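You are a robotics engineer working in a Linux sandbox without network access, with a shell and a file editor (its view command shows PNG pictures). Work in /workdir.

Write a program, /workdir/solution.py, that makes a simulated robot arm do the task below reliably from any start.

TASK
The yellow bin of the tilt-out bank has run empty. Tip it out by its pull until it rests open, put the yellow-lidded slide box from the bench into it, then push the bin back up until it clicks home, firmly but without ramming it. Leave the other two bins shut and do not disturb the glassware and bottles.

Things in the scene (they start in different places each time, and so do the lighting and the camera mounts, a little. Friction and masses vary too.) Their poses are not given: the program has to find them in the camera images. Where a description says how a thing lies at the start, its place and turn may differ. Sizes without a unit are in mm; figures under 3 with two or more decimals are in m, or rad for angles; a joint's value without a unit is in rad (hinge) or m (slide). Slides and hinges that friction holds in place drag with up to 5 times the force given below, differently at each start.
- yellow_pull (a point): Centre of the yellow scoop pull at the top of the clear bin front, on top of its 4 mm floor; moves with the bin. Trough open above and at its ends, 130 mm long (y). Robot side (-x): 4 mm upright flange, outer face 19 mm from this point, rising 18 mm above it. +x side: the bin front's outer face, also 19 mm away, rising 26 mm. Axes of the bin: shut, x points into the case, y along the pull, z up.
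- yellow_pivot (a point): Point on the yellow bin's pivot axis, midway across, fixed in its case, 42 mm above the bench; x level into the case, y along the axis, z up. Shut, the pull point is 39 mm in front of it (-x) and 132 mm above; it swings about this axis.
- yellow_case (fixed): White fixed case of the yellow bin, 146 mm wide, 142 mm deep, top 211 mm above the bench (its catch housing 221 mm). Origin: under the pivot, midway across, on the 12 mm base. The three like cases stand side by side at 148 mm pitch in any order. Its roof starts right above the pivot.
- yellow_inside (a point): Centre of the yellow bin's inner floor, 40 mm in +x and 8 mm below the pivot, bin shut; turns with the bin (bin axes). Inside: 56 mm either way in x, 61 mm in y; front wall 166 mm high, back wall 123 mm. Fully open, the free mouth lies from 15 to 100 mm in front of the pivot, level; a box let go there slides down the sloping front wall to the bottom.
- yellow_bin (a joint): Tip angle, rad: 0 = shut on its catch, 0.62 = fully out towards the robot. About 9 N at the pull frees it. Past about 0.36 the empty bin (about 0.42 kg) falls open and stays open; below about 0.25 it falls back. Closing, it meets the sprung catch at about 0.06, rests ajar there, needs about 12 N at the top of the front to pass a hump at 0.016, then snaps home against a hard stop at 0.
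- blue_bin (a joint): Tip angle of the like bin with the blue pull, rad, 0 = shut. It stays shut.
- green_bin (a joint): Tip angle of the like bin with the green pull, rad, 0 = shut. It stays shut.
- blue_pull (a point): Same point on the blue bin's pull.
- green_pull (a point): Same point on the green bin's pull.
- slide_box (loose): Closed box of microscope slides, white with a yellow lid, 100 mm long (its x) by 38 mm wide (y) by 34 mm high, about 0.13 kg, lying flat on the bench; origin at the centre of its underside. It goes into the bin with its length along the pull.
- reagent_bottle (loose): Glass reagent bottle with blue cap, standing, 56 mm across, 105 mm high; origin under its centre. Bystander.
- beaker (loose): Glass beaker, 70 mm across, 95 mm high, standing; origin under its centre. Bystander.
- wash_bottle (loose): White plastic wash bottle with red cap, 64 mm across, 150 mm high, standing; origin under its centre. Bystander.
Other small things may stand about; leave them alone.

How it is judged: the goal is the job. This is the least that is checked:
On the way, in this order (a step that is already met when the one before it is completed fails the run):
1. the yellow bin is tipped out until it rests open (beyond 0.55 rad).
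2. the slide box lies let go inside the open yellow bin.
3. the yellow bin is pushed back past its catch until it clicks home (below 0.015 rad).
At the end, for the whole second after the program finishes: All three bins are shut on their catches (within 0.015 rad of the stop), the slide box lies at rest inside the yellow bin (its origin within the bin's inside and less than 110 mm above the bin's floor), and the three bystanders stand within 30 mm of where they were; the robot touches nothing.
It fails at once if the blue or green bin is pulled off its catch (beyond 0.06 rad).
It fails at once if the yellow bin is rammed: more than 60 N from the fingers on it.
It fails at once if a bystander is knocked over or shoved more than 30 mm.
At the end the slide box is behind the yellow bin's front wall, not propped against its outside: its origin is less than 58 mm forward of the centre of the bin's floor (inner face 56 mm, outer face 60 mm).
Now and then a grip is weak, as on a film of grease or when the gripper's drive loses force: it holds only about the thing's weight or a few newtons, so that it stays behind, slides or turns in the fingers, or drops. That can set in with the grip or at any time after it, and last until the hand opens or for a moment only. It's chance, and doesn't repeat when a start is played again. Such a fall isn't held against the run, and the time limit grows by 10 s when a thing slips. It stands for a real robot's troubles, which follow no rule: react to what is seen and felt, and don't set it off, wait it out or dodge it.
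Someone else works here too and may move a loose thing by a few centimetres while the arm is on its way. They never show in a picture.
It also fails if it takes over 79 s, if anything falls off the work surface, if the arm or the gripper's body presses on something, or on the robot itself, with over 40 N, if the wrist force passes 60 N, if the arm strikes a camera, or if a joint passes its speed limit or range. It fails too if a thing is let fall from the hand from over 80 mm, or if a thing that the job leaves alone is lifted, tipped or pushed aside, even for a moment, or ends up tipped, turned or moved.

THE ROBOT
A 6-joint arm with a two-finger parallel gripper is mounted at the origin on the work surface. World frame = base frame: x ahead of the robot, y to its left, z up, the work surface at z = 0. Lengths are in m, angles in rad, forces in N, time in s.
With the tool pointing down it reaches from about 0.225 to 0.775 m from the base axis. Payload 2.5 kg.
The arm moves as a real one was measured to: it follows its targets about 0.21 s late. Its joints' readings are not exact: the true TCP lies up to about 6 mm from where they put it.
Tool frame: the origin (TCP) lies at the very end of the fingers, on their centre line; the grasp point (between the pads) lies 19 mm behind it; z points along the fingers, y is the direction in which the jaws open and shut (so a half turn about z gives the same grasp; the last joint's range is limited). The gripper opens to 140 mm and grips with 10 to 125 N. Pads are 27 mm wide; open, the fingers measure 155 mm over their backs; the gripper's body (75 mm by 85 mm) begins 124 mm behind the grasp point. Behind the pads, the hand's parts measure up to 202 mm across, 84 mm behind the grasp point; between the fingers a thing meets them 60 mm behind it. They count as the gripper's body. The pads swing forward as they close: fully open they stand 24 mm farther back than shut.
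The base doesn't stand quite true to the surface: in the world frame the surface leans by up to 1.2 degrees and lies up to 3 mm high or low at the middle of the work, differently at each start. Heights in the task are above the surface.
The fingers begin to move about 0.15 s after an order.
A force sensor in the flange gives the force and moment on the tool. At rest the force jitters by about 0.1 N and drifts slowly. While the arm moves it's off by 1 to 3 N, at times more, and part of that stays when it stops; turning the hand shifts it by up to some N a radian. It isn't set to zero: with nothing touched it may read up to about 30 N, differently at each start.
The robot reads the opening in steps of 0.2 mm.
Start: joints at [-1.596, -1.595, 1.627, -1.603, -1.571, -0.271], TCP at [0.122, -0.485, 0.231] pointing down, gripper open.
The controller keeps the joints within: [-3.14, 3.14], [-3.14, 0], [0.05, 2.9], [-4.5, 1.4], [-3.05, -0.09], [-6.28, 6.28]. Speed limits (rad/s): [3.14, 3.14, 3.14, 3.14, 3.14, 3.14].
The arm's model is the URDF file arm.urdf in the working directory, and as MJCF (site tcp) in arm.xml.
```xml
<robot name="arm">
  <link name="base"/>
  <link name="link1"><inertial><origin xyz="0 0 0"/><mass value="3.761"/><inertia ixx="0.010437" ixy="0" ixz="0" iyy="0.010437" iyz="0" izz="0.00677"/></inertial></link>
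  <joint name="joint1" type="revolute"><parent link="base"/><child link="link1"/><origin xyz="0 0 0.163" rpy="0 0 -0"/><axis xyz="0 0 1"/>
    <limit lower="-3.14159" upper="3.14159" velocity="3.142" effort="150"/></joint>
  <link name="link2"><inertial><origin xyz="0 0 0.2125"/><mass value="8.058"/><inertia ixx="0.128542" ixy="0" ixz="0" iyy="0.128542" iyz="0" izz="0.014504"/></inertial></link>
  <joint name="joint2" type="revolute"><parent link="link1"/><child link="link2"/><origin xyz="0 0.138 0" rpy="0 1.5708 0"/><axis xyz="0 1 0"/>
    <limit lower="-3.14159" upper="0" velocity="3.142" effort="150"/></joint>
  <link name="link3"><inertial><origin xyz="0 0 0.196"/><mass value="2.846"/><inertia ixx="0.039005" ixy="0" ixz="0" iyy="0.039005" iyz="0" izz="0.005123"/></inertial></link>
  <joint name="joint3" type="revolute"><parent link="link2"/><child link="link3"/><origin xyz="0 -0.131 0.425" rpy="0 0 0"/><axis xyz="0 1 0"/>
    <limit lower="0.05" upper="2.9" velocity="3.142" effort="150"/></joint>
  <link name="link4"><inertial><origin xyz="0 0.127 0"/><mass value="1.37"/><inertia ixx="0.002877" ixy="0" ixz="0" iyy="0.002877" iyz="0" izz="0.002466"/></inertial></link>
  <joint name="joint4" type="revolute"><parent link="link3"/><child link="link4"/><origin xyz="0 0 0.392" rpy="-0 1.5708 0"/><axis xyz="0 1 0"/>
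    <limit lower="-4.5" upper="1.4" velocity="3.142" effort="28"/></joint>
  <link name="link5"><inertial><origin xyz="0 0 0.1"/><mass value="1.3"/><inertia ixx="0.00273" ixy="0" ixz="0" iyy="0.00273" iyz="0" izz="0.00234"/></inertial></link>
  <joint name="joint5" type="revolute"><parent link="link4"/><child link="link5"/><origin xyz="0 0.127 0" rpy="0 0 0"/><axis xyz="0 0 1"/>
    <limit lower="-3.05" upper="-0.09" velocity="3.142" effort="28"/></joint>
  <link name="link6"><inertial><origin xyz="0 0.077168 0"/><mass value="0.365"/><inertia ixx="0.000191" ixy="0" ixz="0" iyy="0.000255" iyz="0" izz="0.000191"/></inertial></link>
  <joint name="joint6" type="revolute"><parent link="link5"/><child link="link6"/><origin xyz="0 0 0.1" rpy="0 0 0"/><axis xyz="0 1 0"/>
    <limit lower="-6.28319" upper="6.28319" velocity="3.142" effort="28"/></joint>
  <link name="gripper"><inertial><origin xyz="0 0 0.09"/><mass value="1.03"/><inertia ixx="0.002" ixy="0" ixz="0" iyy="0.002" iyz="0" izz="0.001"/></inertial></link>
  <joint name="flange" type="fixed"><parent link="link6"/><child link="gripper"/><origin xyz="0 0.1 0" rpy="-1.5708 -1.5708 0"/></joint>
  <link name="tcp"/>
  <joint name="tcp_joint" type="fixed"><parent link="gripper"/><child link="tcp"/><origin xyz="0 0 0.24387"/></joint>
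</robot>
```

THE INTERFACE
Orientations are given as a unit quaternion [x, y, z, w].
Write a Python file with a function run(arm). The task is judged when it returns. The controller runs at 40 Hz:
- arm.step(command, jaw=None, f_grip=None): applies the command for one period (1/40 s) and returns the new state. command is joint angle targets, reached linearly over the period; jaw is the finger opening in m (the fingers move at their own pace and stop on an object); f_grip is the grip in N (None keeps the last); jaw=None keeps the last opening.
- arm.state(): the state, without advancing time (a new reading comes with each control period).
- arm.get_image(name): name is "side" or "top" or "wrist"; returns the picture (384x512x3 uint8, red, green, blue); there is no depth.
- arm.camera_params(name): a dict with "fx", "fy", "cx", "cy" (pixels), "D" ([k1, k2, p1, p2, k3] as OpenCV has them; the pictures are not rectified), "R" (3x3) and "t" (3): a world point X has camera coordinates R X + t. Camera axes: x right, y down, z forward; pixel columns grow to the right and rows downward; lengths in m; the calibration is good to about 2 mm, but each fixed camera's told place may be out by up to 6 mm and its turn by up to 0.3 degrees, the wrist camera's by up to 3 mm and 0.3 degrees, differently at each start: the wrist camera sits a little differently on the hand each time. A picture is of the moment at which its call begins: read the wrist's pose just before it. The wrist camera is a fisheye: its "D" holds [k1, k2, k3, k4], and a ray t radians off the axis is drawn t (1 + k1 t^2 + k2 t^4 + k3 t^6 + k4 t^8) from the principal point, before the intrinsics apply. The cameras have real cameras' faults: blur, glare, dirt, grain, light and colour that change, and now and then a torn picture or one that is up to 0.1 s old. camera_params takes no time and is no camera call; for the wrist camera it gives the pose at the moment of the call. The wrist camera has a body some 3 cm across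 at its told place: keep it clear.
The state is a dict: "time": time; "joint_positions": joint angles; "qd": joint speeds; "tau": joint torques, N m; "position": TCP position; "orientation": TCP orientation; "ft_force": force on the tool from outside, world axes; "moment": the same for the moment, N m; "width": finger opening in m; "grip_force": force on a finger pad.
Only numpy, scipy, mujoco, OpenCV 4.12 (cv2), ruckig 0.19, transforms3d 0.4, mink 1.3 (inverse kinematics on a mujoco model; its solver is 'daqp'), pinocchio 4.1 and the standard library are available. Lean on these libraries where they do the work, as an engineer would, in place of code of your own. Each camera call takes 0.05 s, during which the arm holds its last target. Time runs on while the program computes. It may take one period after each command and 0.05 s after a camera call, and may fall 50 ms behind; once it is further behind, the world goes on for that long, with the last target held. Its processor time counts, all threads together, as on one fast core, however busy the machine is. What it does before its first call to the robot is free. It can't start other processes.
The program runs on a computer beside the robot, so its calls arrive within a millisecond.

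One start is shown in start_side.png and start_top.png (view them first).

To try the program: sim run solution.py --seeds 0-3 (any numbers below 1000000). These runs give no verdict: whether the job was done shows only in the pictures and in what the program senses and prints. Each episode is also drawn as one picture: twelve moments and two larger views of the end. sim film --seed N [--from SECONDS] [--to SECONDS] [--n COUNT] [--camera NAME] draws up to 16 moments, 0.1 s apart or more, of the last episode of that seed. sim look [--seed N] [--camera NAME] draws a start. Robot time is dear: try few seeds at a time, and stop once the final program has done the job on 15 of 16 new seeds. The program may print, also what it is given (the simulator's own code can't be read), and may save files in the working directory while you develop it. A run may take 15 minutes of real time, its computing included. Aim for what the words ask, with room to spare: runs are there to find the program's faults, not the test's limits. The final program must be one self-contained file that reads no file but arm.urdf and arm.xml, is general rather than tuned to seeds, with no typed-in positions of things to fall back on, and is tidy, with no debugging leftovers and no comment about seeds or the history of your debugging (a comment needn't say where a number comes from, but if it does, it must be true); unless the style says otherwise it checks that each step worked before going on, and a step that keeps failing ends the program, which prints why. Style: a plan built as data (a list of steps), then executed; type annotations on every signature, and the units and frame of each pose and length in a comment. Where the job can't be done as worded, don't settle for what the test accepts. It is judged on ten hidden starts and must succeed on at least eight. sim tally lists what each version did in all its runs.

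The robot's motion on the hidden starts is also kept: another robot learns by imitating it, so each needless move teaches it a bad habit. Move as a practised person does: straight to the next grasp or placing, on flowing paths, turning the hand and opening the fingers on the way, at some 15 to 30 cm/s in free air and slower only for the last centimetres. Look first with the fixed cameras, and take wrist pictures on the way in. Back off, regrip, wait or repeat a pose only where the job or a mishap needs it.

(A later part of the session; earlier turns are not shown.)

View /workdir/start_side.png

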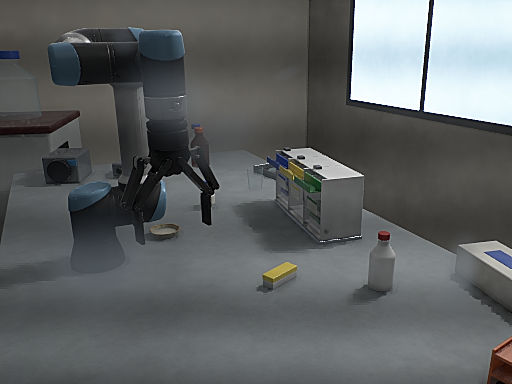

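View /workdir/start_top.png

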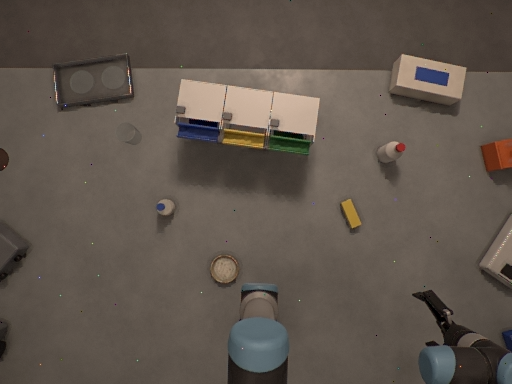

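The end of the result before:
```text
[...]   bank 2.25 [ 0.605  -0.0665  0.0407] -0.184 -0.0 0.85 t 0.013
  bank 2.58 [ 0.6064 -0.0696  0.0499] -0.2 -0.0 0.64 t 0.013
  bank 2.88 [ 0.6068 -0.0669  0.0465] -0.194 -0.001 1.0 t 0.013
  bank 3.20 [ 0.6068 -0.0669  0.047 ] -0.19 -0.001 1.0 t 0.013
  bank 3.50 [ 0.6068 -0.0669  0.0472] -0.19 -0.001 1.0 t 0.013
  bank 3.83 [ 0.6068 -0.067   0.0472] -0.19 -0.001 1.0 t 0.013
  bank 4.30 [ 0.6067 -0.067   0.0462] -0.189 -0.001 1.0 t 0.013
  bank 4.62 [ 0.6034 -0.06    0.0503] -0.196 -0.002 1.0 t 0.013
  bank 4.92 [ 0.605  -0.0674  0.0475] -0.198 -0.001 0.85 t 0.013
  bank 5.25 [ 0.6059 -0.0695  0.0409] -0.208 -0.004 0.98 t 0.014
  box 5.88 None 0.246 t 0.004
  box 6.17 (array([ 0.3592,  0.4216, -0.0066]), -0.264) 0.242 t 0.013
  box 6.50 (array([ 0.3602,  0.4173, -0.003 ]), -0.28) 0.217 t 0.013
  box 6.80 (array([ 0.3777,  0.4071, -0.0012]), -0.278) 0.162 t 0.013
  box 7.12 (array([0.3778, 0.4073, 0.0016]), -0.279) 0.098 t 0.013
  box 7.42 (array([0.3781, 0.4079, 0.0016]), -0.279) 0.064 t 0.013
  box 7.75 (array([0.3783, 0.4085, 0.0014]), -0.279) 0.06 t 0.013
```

```bash
cd /workdir/dev; cat > t2.py <<'E'
from p1 import *
import pickle
H=np.array([[0,-1,0],[-1,0,0],[0,0,-1.]])
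def ov(v,im,parts,c,r=75,S=600):
    c=np.rint(v.project(c)).astype(int);k=S/(2*r)
    o=cv2.resize(cv2.getRectSubPix(im[...,::-1].copy(),(2*r,2*r),(c[0]-.5,c[1]-.5)),(S,S),interpolation=cv2.INTER_CUBIC);o=cv2.convertScaleAbs(o,alpha=1.4)
    P,N,O=outline_offsets(v,parts,[],4)
    for p,n,d in zip(v.project(P),N,O):
        cv2.circle(o,tuple(((p-c+r+.5)*k).astype(int).tolist()),2,(0,0,255),-1)
        if d==d:cv2.circle(o,tuple(((p+n*d-c+r+.5)*k).astype(int).tolist()),1,(255,255,0),-1)
    return o
rows=[]
for k in range(3):
    log,pics,_,_=pickle.load(open(f'fly{k}.pkl','rb'))
    v=View(*pics[0][1:3]);b=find_bank(v);x=find_box(v,Box(pose(.4),BOX_SHAPES[0]),.5,b.yellow_bin(0))
    row=[ov(v,pics[0][1],placed(x.frame,x.shape),x.frame[:3,3],25)]
    def W(t):
        n,im,p,s=min((q for q in pics if q[0]=='wrist'),key=lambda q:abs(q[3]['time']-t))
        h=pose(*s['position']);h[:3,:3]=Rotation.from_quat(s['orientation']).as_matrix()@H
        hs=hand_shape(s['width']);del hs[2];return View(im,p,placed(h,hs)),im
    v,im=W(3.6);f,su=fit_outline(v,b.frame,b.pulls(),(.01,.01,.008,0.01,0,.03));row.append(ov(v,im,placed(f,b.pulls()),(f@pose(-.037,0,.144))[:3,3]))
    v,im=W([7.1,1.0,7.7][k]);y=find_box(v,x,.05,b.yellow_bin(0));row.append(ov(v,im,placed(y.frame,y.shape),y.frame[:3,3]+[0,0,.03],55))
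    rows.append(np.hstack(row))
cv2.imwrite('z.png',np.vstack(rows))
E
python t2.py
```

View /workdir/dev/z.png

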